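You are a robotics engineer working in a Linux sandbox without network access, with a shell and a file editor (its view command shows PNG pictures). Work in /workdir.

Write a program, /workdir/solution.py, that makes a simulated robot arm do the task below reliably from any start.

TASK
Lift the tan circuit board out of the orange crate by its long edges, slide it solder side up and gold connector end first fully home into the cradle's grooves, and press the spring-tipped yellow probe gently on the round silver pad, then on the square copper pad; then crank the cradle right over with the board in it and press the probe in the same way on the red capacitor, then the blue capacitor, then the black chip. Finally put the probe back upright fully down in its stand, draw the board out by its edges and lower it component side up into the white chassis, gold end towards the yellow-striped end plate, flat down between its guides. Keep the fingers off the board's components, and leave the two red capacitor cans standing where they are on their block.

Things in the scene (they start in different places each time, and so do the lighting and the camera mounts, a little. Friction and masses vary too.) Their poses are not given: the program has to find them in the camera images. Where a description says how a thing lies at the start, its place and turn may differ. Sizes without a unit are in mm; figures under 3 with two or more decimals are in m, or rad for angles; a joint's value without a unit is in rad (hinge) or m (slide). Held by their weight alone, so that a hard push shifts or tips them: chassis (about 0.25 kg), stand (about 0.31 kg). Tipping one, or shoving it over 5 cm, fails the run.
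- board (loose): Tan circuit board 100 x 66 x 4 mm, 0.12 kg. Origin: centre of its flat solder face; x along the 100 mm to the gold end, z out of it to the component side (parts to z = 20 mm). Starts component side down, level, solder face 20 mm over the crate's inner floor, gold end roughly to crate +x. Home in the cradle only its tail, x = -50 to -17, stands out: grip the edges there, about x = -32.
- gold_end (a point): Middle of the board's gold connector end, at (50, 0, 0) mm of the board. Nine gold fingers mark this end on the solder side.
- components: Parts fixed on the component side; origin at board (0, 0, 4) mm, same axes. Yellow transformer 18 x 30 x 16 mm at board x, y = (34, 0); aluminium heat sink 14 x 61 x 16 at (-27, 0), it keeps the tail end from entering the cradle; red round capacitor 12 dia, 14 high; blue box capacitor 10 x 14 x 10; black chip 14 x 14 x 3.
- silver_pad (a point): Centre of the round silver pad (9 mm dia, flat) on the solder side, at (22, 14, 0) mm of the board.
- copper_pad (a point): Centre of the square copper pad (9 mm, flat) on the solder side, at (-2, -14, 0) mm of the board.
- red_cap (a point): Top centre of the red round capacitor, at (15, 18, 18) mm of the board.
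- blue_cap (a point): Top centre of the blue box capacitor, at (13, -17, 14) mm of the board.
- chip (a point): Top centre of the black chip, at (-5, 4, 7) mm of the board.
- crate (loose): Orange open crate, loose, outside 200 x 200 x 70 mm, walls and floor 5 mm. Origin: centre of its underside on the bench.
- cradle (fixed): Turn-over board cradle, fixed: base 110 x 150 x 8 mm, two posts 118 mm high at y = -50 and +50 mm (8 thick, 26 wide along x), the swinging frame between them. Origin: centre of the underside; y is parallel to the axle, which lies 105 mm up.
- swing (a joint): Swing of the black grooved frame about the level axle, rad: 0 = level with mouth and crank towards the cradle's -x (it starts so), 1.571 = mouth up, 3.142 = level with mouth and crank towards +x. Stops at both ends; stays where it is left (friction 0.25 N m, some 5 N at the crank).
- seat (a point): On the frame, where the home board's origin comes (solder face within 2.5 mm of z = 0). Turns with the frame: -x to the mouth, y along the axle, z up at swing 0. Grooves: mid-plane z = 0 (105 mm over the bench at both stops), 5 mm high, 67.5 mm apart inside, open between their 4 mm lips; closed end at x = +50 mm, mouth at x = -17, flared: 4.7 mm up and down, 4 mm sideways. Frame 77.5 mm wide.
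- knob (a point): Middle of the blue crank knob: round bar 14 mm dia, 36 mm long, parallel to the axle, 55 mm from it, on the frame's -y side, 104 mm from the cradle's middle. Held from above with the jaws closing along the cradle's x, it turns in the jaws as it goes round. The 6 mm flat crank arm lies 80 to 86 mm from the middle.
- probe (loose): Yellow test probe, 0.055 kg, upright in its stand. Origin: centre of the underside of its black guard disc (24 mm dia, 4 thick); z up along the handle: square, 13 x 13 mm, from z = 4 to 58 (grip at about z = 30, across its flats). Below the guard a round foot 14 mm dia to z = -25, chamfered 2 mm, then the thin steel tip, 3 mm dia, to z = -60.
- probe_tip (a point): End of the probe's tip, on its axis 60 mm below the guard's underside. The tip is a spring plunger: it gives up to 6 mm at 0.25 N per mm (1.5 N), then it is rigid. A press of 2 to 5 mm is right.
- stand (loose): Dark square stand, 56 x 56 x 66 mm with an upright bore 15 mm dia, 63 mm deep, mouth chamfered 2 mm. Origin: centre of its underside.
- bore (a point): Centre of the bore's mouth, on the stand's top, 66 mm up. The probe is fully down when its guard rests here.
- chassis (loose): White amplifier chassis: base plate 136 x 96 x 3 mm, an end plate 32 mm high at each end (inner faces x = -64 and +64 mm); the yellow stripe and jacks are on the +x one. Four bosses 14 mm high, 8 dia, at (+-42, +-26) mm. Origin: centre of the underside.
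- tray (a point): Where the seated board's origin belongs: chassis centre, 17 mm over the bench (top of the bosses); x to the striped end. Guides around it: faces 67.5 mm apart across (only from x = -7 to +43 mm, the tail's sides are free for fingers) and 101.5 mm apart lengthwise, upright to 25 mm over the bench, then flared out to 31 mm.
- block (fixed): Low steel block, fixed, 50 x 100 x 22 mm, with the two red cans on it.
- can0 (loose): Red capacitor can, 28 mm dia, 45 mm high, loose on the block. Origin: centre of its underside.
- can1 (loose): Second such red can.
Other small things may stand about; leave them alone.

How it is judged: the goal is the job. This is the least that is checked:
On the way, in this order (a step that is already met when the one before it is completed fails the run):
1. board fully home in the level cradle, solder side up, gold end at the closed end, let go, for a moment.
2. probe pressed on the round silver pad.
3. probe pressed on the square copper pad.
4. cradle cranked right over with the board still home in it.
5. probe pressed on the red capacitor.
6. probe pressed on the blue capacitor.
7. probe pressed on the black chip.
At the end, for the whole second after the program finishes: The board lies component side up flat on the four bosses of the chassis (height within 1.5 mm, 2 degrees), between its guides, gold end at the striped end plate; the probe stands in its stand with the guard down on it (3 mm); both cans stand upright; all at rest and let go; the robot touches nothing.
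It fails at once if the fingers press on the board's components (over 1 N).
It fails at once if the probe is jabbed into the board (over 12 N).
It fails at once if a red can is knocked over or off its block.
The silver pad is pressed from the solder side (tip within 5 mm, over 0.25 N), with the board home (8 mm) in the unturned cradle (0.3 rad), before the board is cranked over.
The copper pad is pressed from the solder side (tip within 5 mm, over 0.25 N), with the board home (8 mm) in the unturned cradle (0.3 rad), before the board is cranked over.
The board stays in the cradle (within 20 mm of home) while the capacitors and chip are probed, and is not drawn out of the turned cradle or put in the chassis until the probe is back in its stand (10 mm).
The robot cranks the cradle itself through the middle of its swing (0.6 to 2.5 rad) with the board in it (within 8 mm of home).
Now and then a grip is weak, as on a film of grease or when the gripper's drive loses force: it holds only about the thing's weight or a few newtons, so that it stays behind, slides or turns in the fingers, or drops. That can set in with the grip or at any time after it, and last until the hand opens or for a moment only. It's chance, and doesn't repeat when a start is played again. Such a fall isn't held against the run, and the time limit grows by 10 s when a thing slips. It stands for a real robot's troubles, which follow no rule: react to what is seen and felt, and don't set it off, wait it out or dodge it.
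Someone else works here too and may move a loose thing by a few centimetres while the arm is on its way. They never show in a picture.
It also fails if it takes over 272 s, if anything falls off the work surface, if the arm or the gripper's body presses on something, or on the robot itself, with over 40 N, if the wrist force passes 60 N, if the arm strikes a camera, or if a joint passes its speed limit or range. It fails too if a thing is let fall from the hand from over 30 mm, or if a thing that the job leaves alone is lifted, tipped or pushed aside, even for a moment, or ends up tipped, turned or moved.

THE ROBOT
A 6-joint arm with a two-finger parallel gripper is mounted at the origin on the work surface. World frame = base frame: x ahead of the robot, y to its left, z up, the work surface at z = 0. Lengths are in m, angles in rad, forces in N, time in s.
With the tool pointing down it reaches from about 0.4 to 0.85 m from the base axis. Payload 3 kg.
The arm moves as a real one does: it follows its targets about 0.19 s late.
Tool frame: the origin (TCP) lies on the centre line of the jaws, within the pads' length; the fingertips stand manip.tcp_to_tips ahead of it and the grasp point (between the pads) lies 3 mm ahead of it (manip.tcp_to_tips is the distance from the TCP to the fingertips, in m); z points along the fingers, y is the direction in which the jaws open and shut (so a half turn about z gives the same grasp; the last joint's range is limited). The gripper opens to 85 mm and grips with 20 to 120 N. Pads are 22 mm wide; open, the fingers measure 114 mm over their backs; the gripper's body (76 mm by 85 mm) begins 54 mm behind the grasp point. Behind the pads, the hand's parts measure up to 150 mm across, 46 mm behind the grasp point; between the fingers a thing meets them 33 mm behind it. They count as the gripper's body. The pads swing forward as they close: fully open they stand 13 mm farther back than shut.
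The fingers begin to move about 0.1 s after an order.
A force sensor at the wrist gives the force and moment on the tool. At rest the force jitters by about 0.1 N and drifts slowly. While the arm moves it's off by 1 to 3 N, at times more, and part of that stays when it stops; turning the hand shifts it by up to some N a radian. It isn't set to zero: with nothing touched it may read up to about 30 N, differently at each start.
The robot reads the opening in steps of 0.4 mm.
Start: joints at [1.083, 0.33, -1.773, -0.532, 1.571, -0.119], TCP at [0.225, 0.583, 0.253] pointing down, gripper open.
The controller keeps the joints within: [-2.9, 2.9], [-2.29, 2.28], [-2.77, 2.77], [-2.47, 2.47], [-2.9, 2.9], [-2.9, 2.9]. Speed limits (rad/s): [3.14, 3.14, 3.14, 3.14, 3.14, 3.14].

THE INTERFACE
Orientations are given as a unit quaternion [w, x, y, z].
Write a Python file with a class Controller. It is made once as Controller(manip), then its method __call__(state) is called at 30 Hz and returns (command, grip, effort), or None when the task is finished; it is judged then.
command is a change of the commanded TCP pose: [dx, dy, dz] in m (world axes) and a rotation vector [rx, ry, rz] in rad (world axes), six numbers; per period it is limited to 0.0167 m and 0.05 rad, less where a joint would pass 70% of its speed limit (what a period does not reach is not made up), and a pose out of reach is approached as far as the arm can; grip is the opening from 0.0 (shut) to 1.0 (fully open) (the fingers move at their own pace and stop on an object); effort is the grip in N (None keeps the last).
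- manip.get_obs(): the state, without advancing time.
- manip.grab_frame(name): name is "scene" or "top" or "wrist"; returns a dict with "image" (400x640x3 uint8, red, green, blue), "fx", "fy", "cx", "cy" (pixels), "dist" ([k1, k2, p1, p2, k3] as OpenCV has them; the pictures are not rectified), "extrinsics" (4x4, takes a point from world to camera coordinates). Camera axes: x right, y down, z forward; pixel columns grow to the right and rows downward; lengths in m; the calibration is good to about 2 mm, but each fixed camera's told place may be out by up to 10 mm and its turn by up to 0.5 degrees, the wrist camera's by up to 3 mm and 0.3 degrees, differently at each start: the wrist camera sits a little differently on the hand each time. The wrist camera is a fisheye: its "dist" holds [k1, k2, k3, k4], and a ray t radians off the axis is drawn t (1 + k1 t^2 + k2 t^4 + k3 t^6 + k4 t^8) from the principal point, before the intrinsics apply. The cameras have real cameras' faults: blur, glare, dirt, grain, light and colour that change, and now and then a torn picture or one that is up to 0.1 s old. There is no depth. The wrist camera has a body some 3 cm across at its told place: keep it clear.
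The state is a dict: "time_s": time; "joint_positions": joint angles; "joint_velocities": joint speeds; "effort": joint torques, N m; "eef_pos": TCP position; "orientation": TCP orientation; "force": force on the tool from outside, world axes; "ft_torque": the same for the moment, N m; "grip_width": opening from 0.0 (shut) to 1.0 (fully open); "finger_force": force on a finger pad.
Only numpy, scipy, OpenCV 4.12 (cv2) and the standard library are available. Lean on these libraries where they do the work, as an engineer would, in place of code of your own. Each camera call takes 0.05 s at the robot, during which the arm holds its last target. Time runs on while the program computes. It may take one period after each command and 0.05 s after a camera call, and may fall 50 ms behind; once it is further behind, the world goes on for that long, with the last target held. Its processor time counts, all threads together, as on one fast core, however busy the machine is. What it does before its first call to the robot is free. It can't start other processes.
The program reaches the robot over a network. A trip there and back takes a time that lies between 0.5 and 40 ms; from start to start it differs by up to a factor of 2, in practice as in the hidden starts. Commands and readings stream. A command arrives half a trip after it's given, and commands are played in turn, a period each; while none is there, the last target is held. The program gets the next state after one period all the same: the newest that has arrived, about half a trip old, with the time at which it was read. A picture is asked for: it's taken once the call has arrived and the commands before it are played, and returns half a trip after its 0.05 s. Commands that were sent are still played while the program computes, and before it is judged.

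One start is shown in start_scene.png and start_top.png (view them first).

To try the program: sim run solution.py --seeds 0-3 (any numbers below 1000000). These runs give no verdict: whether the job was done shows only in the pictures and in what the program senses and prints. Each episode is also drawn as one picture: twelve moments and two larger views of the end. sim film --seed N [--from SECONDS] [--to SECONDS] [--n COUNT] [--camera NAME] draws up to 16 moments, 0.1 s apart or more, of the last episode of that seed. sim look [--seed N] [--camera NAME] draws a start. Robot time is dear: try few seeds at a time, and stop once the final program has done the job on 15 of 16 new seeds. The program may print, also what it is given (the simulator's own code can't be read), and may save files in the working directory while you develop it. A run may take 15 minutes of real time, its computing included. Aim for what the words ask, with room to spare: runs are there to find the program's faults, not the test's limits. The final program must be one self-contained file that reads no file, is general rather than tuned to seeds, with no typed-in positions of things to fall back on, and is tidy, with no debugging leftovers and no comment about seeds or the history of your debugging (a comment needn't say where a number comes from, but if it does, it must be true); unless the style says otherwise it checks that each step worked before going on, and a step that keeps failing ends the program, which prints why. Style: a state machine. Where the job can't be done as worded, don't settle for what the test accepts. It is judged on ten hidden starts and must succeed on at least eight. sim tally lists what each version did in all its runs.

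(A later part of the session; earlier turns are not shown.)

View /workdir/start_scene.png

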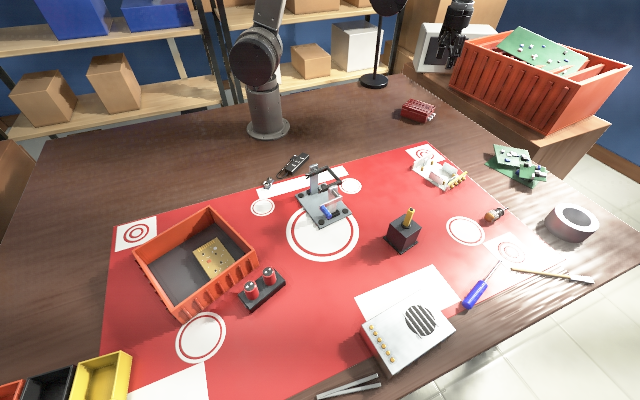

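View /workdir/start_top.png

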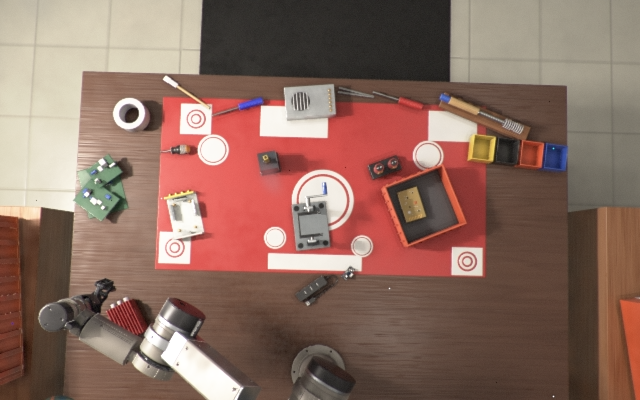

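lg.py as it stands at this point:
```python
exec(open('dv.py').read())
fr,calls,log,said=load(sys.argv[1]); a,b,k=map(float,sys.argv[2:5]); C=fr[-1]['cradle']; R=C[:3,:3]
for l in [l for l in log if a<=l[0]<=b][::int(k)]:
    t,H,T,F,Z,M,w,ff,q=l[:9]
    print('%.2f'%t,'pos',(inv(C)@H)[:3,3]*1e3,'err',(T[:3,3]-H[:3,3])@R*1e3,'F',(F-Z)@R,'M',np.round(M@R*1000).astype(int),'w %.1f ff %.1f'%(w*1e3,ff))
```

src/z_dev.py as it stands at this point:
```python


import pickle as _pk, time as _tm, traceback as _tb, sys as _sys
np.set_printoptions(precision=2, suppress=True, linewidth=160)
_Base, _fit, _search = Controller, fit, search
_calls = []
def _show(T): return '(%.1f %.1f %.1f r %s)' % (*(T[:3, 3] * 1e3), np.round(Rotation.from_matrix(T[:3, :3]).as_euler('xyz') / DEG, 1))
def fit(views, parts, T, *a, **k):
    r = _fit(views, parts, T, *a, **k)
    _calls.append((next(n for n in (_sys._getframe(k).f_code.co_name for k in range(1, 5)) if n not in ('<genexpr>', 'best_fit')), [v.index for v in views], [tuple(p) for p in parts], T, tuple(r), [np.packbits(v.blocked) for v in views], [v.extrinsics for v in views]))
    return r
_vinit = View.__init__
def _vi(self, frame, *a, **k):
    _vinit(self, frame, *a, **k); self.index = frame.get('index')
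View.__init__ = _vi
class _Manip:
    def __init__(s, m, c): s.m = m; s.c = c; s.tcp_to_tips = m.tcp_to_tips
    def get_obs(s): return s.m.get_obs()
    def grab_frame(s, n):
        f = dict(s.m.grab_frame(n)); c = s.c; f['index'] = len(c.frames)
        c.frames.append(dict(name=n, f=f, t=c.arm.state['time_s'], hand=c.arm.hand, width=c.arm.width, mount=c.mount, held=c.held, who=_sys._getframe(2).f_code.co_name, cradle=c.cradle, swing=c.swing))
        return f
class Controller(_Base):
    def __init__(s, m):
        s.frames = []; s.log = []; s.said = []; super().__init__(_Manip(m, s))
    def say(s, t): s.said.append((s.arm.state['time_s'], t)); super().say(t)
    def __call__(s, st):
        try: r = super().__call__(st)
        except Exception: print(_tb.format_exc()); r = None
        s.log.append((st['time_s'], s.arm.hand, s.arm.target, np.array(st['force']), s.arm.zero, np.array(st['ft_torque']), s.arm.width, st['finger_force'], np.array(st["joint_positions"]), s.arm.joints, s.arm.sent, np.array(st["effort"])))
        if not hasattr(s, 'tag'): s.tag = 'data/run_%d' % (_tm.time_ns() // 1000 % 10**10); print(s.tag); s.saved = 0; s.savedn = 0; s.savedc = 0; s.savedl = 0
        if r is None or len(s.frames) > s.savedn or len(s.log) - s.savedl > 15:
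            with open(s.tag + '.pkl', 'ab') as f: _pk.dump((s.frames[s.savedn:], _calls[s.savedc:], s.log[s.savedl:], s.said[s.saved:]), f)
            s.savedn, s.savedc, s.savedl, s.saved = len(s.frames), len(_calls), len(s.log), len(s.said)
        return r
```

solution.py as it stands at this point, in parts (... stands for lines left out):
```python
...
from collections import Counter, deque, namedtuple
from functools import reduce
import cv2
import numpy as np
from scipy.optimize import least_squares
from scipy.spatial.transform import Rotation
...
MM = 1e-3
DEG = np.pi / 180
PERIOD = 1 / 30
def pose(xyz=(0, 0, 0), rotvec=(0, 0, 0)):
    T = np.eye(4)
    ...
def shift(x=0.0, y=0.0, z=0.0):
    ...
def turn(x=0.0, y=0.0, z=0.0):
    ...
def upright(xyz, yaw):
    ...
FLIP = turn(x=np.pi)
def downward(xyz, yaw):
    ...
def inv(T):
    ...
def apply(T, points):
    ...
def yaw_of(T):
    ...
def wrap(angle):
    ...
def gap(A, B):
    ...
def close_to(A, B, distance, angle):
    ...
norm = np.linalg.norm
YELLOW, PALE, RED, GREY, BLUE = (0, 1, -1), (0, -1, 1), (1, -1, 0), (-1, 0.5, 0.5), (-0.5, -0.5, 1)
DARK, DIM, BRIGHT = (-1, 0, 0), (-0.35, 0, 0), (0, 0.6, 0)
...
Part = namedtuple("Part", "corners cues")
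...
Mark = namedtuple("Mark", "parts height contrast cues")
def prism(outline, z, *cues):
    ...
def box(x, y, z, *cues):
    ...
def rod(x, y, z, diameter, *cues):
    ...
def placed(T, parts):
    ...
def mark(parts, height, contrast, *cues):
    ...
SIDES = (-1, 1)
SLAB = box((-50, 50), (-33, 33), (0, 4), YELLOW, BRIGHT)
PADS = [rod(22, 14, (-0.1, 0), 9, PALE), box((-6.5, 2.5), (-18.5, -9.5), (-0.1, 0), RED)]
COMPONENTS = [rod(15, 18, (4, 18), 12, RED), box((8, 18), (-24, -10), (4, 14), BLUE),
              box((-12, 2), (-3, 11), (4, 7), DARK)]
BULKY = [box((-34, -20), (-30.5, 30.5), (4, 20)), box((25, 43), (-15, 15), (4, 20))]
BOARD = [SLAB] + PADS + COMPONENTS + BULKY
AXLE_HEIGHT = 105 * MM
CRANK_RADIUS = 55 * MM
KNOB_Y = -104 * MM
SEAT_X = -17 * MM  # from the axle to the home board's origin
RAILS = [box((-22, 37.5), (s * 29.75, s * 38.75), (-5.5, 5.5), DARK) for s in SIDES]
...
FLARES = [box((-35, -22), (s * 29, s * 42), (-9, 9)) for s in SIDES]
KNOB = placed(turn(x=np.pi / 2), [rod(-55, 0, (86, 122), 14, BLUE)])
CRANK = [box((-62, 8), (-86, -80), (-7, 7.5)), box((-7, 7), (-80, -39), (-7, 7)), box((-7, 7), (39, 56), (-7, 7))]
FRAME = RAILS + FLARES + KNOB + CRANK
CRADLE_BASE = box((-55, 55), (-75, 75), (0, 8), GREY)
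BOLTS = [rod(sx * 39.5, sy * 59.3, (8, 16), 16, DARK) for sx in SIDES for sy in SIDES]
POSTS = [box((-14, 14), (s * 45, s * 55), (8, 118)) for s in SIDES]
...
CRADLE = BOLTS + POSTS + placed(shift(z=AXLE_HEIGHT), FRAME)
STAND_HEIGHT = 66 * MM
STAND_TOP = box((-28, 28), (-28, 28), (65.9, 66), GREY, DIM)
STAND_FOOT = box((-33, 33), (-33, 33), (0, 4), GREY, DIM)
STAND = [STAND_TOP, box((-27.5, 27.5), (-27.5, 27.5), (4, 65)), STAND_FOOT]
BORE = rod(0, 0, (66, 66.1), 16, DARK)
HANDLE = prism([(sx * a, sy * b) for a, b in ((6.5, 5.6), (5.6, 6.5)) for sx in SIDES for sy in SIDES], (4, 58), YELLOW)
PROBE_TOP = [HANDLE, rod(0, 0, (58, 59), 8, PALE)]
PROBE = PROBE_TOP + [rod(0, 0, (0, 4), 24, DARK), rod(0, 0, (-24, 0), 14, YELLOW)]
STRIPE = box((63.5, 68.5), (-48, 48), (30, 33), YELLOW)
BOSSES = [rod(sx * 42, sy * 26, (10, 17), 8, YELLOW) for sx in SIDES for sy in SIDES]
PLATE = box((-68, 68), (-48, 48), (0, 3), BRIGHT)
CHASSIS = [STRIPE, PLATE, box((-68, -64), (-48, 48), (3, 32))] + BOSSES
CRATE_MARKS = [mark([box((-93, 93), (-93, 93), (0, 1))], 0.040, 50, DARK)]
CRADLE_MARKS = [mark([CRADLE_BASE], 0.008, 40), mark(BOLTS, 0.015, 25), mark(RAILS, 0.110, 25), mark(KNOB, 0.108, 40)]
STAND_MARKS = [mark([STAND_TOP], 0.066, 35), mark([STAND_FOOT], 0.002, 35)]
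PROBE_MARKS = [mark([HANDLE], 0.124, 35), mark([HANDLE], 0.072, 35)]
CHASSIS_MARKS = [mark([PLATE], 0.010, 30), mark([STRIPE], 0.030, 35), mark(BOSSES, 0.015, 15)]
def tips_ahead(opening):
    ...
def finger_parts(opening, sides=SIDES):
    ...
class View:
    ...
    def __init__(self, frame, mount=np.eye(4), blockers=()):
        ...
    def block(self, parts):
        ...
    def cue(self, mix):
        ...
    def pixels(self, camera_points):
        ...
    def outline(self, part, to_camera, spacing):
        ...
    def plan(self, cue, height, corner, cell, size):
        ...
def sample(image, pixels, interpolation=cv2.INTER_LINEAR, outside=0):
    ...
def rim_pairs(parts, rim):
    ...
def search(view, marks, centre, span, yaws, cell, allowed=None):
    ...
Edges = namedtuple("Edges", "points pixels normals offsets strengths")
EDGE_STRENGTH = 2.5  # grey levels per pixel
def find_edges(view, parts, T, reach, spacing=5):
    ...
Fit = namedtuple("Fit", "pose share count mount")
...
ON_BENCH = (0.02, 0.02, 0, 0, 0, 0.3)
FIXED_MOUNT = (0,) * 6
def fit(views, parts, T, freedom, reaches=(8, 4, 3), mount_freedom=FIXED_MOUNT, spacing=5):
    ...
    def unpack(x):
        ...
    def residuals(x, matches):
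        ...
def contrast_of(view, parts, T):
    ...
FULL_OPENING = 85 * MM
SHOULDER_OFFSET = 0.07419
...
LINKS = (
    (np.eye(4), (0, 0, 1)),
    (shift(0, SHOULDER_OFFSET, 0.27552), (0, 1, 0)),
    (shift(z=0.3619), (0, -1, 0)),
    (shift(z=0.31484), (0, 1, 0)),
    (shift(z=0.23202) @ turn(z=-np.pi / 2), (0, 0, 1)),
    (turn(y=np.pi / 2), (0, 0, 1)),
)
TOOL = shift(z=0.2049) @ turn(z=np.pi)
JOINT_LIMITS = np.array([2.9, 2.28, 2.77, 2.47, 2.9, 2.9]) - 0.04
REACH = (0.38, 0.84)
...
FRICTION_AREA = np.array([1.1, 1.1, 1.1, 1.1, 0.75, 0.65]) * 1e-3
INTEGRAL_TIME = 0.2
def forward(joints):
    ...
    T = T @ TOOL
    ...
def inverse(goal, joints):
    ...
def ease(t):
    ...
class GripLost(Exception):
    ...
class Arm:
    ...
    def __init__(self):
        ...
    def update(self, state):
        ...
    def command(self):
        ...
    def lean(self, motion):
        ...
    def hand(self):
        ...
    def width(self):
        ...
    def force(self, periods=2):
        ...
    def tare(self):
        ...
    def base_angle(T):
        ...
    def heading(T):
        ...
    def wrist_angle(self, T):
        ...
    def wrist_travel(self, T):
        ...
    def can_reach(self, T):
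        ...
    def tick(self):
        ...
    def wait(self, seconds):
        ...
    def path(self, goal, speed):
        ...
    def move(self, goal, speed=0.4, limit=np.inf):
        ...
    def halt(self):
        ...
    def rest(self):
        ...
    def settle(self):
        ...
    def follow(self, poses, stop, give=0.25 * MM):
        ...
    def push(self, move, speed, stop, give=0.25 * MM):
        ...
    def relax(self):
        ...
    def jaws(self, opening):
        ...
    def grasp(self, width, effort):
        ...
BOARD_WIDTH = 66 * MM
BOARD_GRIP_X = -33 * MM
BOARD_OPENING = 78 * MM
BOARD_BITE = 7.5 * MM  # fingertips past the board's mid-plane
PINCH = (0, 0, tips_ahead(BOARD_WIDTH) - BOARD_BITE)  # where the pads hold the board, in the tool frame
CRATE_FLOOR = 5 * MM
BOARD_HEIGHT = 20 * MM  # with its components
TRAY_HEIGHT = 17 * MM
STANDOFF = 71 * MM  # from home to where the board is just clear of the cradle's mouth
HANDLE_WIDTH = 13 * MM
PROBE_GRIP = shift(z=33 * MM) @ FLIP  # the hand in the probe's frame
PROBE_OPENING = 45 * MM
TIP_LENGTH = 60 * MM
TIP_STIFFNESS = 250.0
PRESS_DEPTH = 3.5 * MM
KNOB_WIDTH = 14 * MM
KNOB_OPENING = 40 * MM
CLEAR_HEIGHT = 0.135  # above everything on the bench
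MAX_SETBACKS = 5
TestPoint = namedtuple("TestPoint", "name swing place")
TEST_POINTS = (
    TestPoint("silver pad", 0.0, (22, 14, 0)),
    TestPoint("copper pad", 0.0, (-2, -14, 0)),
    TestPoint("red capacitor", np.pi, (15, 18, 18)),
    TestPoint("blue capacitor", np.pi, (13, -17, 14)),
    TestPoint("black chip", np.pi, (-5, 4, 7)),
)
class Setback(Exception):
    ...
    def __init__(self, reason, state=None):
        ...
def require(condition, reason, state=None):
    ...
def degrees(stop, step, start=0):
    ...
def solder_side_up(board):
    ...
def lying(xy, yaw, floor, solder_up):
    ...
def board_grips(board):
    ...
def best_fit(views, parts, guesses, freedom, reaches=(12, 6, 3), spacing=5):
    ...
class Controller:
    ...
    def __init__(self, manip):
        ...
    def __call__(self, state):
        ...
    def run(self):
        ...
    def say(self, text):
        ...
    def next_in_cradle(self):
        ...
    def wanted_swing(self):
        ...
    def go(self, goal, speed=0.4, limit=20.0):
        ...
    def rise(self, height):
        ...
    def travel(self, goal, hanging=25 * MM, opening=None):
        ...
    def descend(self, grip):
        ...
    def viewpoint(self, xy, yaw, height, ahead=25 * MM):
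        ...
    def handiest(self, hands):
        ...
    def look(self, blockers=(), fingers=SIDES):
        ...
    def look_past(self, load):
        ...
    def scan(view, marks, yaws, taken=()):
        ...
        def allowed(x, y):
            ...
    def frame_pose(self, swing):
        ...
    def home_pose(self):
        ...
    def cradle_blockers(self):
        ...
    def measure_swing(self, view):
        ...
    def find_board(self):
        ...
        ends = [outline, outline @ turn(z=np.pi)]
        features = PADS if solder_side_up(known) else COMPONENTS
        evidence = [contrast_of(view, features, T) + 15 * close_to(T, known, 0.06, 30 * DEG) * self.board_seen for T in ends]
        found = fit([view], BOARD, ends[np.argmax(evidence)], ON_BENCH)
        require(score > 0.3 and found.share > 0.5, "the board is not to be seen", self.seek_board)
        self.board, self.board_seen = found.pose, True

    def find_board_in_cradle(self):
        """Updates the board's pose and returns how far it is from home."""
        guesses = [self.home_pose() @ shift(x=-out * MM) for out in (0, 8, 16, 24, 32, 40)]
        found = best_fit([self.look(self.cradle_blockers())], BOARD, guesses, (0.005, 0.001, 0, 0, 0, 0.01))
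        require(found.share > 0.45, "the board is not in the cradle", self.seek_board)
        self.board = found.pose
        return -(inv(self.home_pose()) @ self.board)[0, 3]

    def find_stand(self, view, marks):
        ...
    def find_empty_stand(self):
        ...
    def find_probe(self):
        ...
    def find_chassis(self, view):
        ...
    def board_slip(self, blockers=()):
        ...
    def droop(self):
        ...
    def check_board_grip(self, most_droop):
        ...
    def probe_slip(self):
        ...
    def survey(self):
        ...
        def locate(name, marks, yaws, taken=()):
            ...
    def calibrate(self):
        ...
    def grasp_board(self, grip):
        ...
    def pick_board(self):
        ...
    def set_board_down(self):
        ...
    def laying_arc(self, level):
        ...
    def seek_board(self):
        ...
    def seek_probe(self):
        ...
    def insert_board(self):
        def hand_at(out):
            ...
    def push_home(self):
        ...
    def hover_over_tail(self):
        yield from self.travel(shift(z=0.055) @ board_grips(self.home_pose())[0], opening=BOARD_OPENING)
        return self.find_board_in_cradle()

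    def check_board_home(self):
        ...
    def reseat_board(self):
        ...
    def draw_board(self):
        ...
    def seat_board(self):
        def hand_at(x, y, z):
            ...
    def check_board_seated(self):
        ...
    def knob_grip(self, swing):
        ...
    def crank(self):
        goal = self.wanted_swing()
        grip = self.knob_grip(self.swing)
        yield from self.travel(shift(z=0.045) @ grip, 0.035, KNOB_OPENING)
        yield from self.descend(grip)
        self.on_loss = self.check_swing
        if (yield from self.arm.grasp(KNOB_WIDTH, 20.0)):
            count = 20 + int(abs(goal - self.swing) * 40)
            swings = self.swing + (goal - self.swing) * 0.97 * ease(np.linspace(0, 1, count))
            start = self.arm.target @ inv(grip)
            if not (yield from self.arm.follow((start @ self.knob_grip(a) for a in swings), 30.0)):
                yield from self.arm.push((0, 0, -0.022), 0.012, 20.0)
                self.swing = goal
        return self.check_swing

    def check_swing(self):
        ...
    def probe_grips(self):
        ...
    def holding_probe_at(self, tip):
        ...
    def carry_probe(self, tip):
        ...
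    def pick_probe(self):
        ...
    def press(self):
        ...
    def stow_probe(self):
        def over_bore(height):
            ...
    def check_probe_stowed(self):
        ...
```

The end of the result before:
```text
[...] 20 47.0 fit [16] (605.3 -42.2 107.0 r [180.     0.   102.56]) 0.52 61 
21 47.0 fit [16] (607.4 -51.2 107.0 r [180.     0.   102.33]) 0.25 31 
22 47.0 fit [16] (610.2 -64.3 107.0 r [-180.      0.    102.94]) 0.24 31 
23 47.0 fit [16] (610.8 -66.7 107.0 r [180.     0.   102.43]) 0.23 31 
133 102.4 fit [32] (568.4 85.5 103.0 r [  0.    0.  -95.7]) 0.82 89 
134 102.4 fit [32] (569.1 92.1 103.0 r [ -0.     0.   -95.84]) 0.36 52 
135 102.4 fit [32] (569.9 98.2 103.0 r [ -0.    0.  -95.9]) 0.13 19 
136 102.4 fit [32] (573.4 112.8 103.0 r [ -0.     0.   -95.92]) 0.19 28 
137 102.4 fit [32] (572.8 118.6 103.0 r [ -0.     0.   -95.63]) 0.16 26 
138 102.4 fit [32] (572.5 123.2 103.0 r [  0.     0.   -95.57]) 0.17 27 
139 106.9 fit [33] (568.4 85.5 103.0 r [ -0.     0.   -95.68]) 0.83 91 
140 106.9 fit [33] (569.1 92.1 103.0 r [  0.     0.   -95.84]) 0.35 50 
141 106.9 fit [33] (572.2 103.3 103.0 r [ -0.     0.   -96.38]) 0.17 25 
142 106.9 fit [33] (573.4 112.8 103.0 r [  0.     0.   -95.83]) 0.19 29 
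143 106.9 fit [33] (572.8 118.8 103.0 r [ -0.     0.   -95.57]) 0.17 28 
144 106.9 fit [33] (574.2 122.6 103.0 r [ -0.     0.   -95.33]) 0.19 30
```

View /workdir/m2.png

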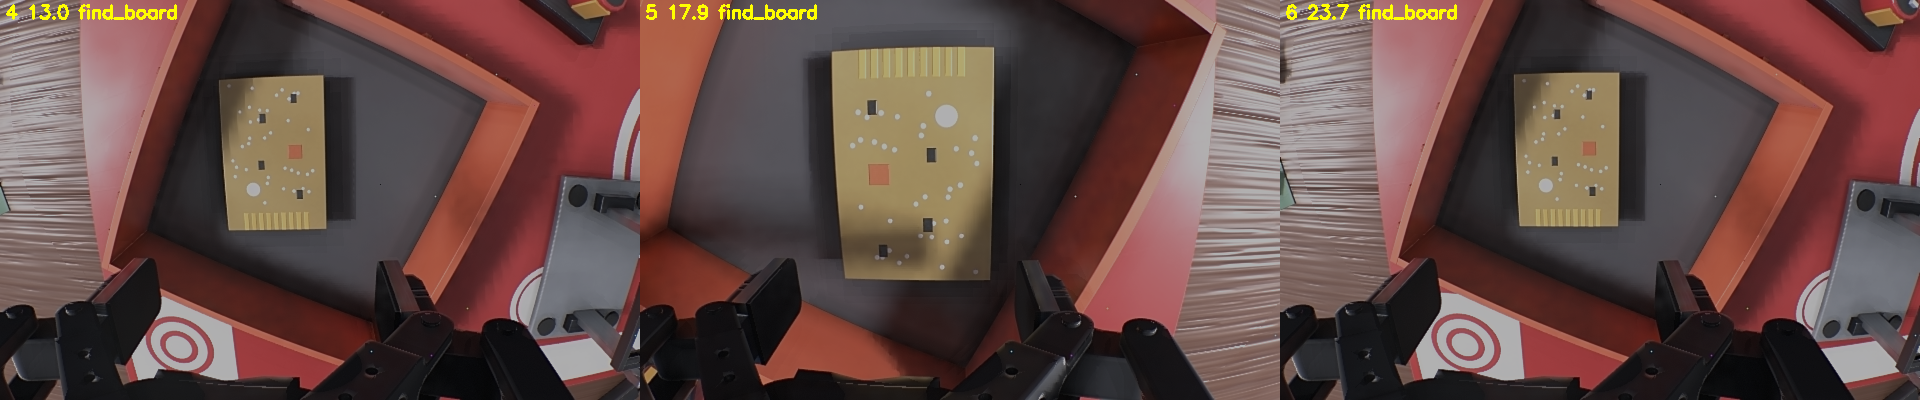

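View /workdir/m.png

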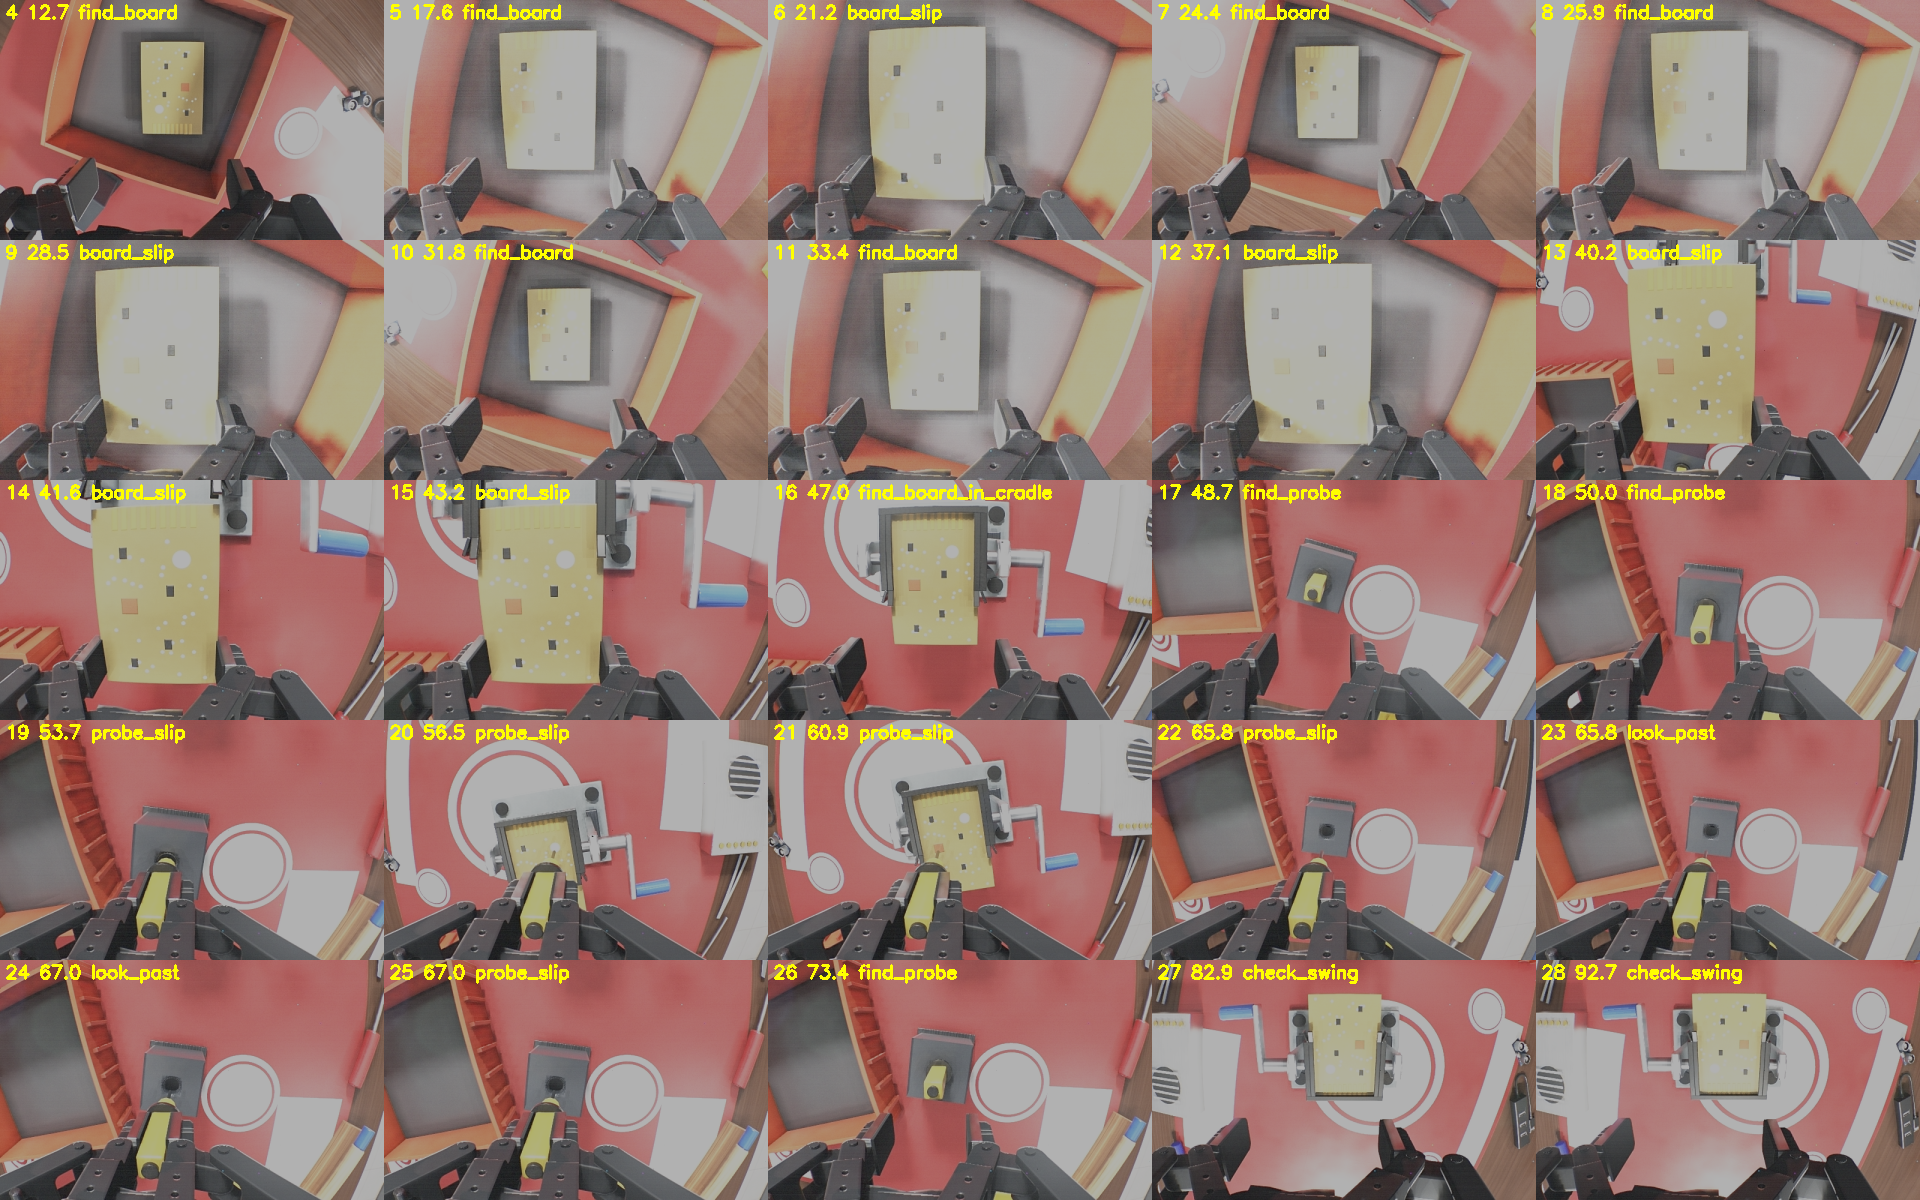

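```bash
cd /workdir; python3 lg.py 633275972 19.2 21.3 3; echo; python3 lg.py 633275972 26.8 28.6 4; echo;python3 lg.py 633275972 35.3 37.1 4;echo; python3 lg.py 632344932 15.5 17.1 4
sed -i "s/for k in range(1, 5)) if n not in ('<genexpr>', 'best_fit'))/for k in range(1, 6)) if n not in ('<genexpr>', 'best_fit', 'fit'))/" src/z_dev.py
cat > dims.py <<'E'
exec(open('dv.py').read())
names='inner outer h yin yout bx by bz bd kr'.split()
p0=np.array([33,37.5,5.5,29.75,38.75,39.5,59.3,16,16,55.])
def parts(p,sw):
    inner,outer,h,yin,yout,bx,by,bz,bd,kr=p
    R=[box((-22,outer),(s*yin,s*yout),(-h,h),DARK) for s in SIDES]+[box((inner,outer),(-yout,yout),(-h,h),DARK)]
    K=placed(turn(x=np.pi/2),[rod(-kr,0,(86,122),14,BLUE)])
    return [rod(sx*bx,sy*by,(8,bz),bd,DARK) for sx in SIDES for sy in SIDES]+POSTS+placed(shift(z=.105)@turn(y=sw),R+FLARES+K+CRANK)
# each matched edge point is linear in the dimensions: find it as a mix of two corners
runs=[]
for run in sys.argv[1:]:
    fr,calls,log,said=load(run); c=calls[0]; vs=[(f,0.) for f in fr[1:4]]
    vs+=[(f,f['swing']) for f in fr if f['who'] in('find_board_in_cradle','check_swing') and f['swing']==np.pi][:2]
    runs.append((vs,c[4][0],c[4][3]))
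p=p0.copy(); X=np.zeros((len(runs),10))
for it in range(3):
    M=[]
    for k,(vs,T0,m0) in enumerate(runs):
        x=X[k];T=T0@pose((x[0]*MM,x[1]*MM,0),(0,0,x[2]*MM));m=pose(x[3:6]*MM,x[6:9]*MM)@m0
        for f,sw in vs:
            v=View(f['f'],m,placed(f['hand'],finger_parts(f['width'])));P=parts(p,sw);e=find_edges(v,P,T,3)
            if sw: 
                ok=(np.abs(e.points[:,1])>.037)|(e.points[:,0]<-.036)
            else: ok=np.ones(len(e.points),bool)
            ok&=e.strengths>4
            C=np.vstack([q.corners for q in P]);idx=np.cumsum([0]+[len(q.corners) for q in P])
            pairs=np.array([(i,j) for a,b in zip(idx,idx[1:]) for i in range(a,b) for j in range(i+1,b)]);A,B=C[pairs[:,0]],C[pairs[:,1]];D=B-A
            W=np.zeros((ok.sum(),len(C)))
            for n,pt in enumerate(e.points[ok]):
                u=np.clip(((pt-A)*D).sum(1)/(D*D).sum(1),0,1);d=norm(A+u[:,None]*D-pt,axis=1)+1e-6*norm(D,axis=1);b=d.argmin();W[n,pairs[b]]=1-u[b],u[b]
            M.append((k,v,f['f']['extrinsics'],sw,W,(e.pixels+e.offsets[:,None]*e.normals)[ok],e.normals[ok]))
    def res(z):
        p=z[:10];X=z[10:].reshape(-1,10);Cs={sw:np.vstack([q.corners for q in parts(p,sw)]) for sw in (0.,np.pi)};r=[]
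        for k,v,E,sw,W,tg,n in M:
            x=X[k];T=runs[k][1]@pose((x[0]*MM,x[1]*MM,0),(0,0,x[2]*MM));m=pose(x[3:6]*MM,x[6:9]*MM)@runs[k][2]
            r.append(((v.pixels(apply(m@E@T,W@Cs[sw]))-tg)*n).sum(1)+x[9])
        for k in range(len(runs)):
            x=X[k];g=gap(np.eye(4),pose(x[3:6]*MM,x[6:9]*MM)@runs[k][2]);r.append(np.r_[g[0]/.002,g[1]/.003,x[9]/.5]*.5)
        return np.concatenate(r+[(p-p0)*.2,[(p[4]-38.75)*5]])
    z=least_squares(res,np.r_[p,X.ravel()],loss='cauchy',f_scale=.5,max_nfev=12).x;p=z[:10];X=z[10:].reshape(-1,10)
    print(dict(zip(names,p.round(2).tolist())))
print(X)
E
python3 dims.py 633275972 632344932 632327329 632934487 8995240037 8995670514
```

```text
19.21 pos [-246.75  240.67   30.55] err [-0.41 -0.13 -0.31] F [ 0.04 -0.07  0.22] M [-440 -209 -141] w 78.2 ff 0.0
19.31 pos [-246.74  240.66   30.54] err [-0.41 -0.12 -0.31] F [ 0.07 -0.13  0.27] M [-439 -212 -141] w 78.2 ff 0.0
19.41 pos [-246.75  240.67   30.55] err [-0.41 -0.13 -0.31] F [ 0.09 -0.08  0.32] M [-444 -204 -132] w 78.2 ff 0.0
19.51 pos [-246.76  240.68   30.54] err [-0.4  -0.13 -0.31] F [ 0.   -0.12  0.28] M [-446 -199 -133] w 78.2 ff 0.0
19.61 pos [-246.75  240.67   30.55] err [-0.4  -0.12 -0.32] F [ 0.11 -0.15  0.22] M [-448 -204 -144] w 78.2 ff 0.0
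19.71 pos [-246.76  240.68   30.54] err [-0.4  -0.13 -0.31] F [ 0.13 -0.07  0.38] M [-448 -196 -132] w 78.2 ff 0.0
19.81 pos [-247.09  240.46   30.76] err [-0.07  0.09 -0.53] F [-0.13 -0.2   0.14] M [-441 -190 -132] w 78.2 ff 0.0
19.91 pos [-247.5   240.19   31.01] err [ 0.35  0.35 -0.77] F [-0.1  -0.02  1.37] M [-440 -187 -145] w 78.2 ff 0.0
20.01 pos [-246.98  240.53   30.02] err [-0.17  0.02  0.21] F [ 0.2  -0.16 -0.17] M [-437 -205 -141] w 78.2 ff 0.0
20.11 pos [-246.96  240.54   29.96] err [-0.2   0.    0.27] F [ 0.05 -0.36  0.09] M [-438 -187 -140] w 71.2 ff 0.0
20.21 pos [-247.38  240.26   30.28] err [ 0.23  0.28 -0.05] F [ 3.11  1.87 17.82] M [ -21 -931  -88] w 64.3 ff 44.8
20.31 pos [-247.39  240.25   30.3 ] err [0.25 0.31 0.02] F [ 3.19  1.88 17.49] M [ -25 -927  -87] w 64.3 ff 45.0
20.41 pos [-247.32  240.3    30.2 ] err [0.19 0.26 2.06] F [ 0.3  -0.19 -0.71] M [-432 -193 -114] w 64.7 ff 26.9
20.51 pos [-247.35  240.29   30.29] err [0.22 0.27 8.82] F [ 0.6   0.46 -2.16] M [-410 -254 -132] w 65.4 ff 8.5
20.61 pos [-246.98  240.52   32.93] err [-0.16  0.04 11.92] F [ 0.12 -0.94 -1.56] M [-453 -200 -140] w 65.4 ff 7.9
20.71 pos [-246.86  240.58   38.33] err [-0.27 -0.02  7.04] F [-0.1  -0.51 -1.68] M [-442 -194 -136] w 65.4 ff 7.6
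20.81 pos [-247.04  240.47   42.84] err [-0.09  0.09  2.53] F [ 0.03  0.33 -0.39] M [-469 -204 -126] w 65.4 ff 7.3
20.91 pos [-247.09  240.45   44.67] err [-0.04  0.11  0.7 ] F [-0.02 -0.22 -1.02] M [-472 -190 -135] w 65.4 ff 7.0
21.01 pos [-247.06  240.47   45.19] err [-0.07  0.09  0.17] F [ 0.26 -0.11 -0.84] M [-450 -205 -129] w 65.4 ff 7.0
21.11 pos [-247.04  240.48   45.32] err [-0.09  0.09  0.04] F [ 0.03 -0.39 -0.66] M [-473 -190 -141] w 65.4 ff 6.9
21.27 pos [-246.93  240.32   45.35] err [-0.08 -0.09  1.39] F [ 0.08 -0.22 -0.27] M [-426 -183 -156] w 64.7 ff 25.6

26.82 pos [-248.24  239.43   34.56] err [ 0.42 -0.56 -4.32] F [-0.04  0.96 -0.51] M [-451 -200 -130] w 78.2 ff 0.0
26.95 pos [-248.22  239.44   31.24] err [ 0.4  -0.56 -1.01] F [-0.03  0.01 -0.37] M [-449 -206 -125] w 78.2 ff 0.0
27.08 pos [-248.27  239.41   30.45] err [ 0.44 -0.54 -0.21] F [-0.18 -0.31 -0.27] M [-454 -198 -138] w 78.2 ff 0.0
27.22 pos [-248.27  239.38   30.3 ] err [ 0.45 -0.51 -0.06] F [-0.23  0.07 -0.31] M [-433 -196 -142] w 78.2 ff 0.0
27.35 pos [-247.88  238.94   30.25] err [ 0.05 -0.06 -0.01] F [ 0.1  -0.09 -0.15] M [-450 -196 -137] w 78.2 ff 0.0
27.48 pos [-248.21  238.62   30.64] err [ 0.39  0.26 -0.41] F [ 2.78  1.59 14.15] M [ -59 -853 -117] w 64.3 ff 45.4
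27.62 pos [-248.32  238.57   30.75] err [ 0.49  0.31 -0.52] F [1.1  0.84 7.96] M [-229 -540 -121] w 63.9 ff 47.7
27.75 pos [-248.3   238.58   30.72] err [0.47 0.3  1.46] F [-0.02 -0.12  0.31] M [-505 -151 -135] w 63.9 ff 49.3
27.88 pos [-248.13  238.69   30.93] err [ 0.31  0.19 10.48] F [-0.02  0.13 -1.62] M [-413 -200 -133] w 63.9 ff 49.2
28.02 pos [-247.4   239.15   35.99] err [-0.42 -0.27  9.31] F [ 0.19 -0.61 -1.05] M [-407 -192 -147] w 63.9 ff 48.3
28.15 pos [-247.67  238.98   42.54] err [-0.15 -0.1   2.76] F [ 0.15 -0.52 -1.76] M [-429 -170 -133] w 63.9 ff 49.6
28.28 pos [-247.78  238.91   44.74] err [-0.04 -0.03  0.55] F [ 0.15  0.38 -1.08] M [-418 -178 -141] w 63.9 ff 49.6
28.42 pos [-247.78  238.91   45.18] err [-0.04 -0.03  0.12] F [ 0.15  0.24 -0.94] M [-415 -198 -132] w 63.9 ff 49.6

35.32 pos [-249.42  238.22   30.75] err [ 0.48  0.31 -0.52] F [0.87 0.92 7.93] M [-227 -523 -130] w 63.9 ff 47.7
35.45 pos [-249.42  238.21   30.74] err [ 0.48  0.32 -0.47] F [0.98 0.93 7.94] M [-235 -541 -115] w 63.9 ff 47.7
35.58 pos [-249.42  238.21   30.75] err [ 0.5   0.34 -0.32] F [0.89 0.86 7.98] M [-234 -546 -129] w 63.9 ff 47.7
35.72 pos [-249.41  238.23   30.74] err [ 0.51  0.34 -0.15] F [0.88 0.96 7.83] M [-233 -545 -118] w 63.9 ff 47.7
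35.85 pos [-249.42  238.22   30.75] err [0.53 0.37 0.  ] F [0.89 0.9  7.88] M [-230 -547 -113] w 63.9 ff 47.7
35.98 pos [-249.42  238.22   30.75] err [0.55 0.39 0.16] F [0.94 0.89 7.92] M [-237 -539 -132] w 63.9 ff 47.7
36.12 pos [-249.41  238.23   30.74] err [0.56 0.41 0.33] F [0.92 0.93 7.94] M [-237 -543 -122] w 63.9 ff 47.7
36.25 pos [-249.42  238.22   30.75] err [0.58 0.43 0.48] F [0.89 0.88 7.96] M [-229 -552 -131] w 63.9 ff 47.7
36.38 pos [-249.41  238.22   30.74] err [0.58 0.43 6.73] F [0.9  0.91 7.81] M [-233 -534 -136] w 63.9 ff 47.7
36.52 pos [-249.74  238.03   32.61] err [ 0.91  0.62 13.1 ] F [-0.6  -0.81 -2.18] M [-402 -187 -131] w 63.9 ff 49.7
36.65 pos [-250.73  237.39   40.72] err [1.9  1.26 5.5 ] F [-0.54  0.27 -1.73] M [-413 -183 -144] w 63.9 ff 49.7
36.78 pos [-250.71  237.39   45.55] err [1.88 1.25 0.67] F [ 0.35  0.06 -1.16] M [-420 -191 -140] w 63.9 ff 49.7
36.92 pos [-249.75  238.01   46.27] err [ 0.92  0.64 -0.05] F [ 0.13 -0.44 -1.33] M [-415 -183 -129] w 63.9 ff 49.7
37.05 pos [-249.28  238.31   46.34] err [ 0.45  0.34 -0.12] F [-0.31 -0.15 -1.33] M [-411 -164 -134] w 63.9 ff 49.7

15.53 pos [301.47  60.43  30.78] err [-0.15  0.46 -0.49] F [-0.14 -0.06  5.43] M [159  81 -24] w 63.9 ff 48.4
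15.66 pos [301.48  60.43  30.79] err [-0.16  0.47 -0.39] F [-0.13 -0.12  5.48] M [150  62 -36] w 63.9 ff 48.4
15.79 pos [301.48  60.43  30.79] err [-0.17  0.46 -0.28] F [-0.18 -0.13  5.47] M [157  77 -26] w 63.9 ff 48.4
15.93 pos [301.48  60.43  30.78] err [-0.17  0.45 -0.17] F [-0.11 -0.    5.35] M [149  73 -26] w 63.9 ff 48.4
16.06 pos [301.47  60.42  30.79] err [-0.16  0.47 -0.07] F [-0.21 -0.12  5.37] M [160  72 -23] w 63.9 ff 48.4
16.19 pos [301.47  60.43  30.78] err [-0.17  0.46  0.05] F [-0.21 -0.12  5.47] M [156  80 -41] w 63.9 ff 48.4
16.32 pos [301.47  60.43  30.79] err [-0.17  0.46  0.64] F [-0.17 -0.1   5.49] M [173  82 -34] w 63.9 ff 48.4
16.46 pos [301.48  60.44  30.78] err [-0.18  0.45  8.88] F [-0.25 -0.    5.41] M [183  70 -29] w 63.9 ff 48.4
16.59 pos [301.58  60.28  32.75] err [-0.28  0.61 13.16] F [ 0.34  0.4  -2.09] M [ 55 -81 -48] w 63.9 ff 49.7
16.73 pos [302.08  59.54  41.16] err [-0.78  1.34  4.76] F [ 0.92 -0.06 -1.36] M [ 39 -70 -27] w 63.9 ff 49.7
16.86 pos [302.43  59.02  45.75] err [-1.13  1.86  0.16] F [ 0.15 -0.29 -1.79] M [ 45 -68 -22] w 63.9 ff 49.7
16.99 pos [301.88  59.82  46.23] err [-0.58  1.07 -0.31] F [-0.04  0.29 -1.25] M [ 50 -65 -41] w 63.9 ff 49.7
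{'inner': 32.47, 'outer': 37.24, 'h': 5.51, 'yin': 29.55, 'yout': 38.92, 'bx': 39.91, 'by': 59.97, 'bz': 11.71, 'bd': 18.5, 'kr': 54.89}
{'inner': 32.5, 'outer': 37.26, 'h': 5.52, 'yin': 29.55, 'yout': 38.93, 'bx': 39.94, 'by': 59.98, 'bz': 11.74, 'bd': 18.55, 'kr': 54.86}
{'inner': 32.51, 'outer': 37.26, 'h': 5.52, 'yin': 29.56, 'yout': 38.92, 'bx': 39.93, 'by': 59.98, 'bz': 11.75, 'bd': 18.52, 'kr': 54.85}
[[  0.23   0.02  -0.21   0.26   0.47  -0.39   1.53  -1.12   2.42  -0.5 ]
 [  0.48  -0.25  10.22   1.03   0.62   0.08   1.68  -5.08   9.67  -0.47]
 [ -0.39  -0.24  64.73   3.61   1.45  -0.23   0.23 -17.64  63.54  -0.44]
 [  0.22   0.01   0.09  -0.25  -0.47  -0.29  -2.13   1.04   0.28  -0.31]
 [  0.2    0.04  -2.36   0.02  -0.28  -0.51  -1.25   0.01   0.1   -0.43]
 [  0.25   0.    -0.65  -0.13  -0.39  -0.63  -2.     0.52   0.17  -0.38]]
```

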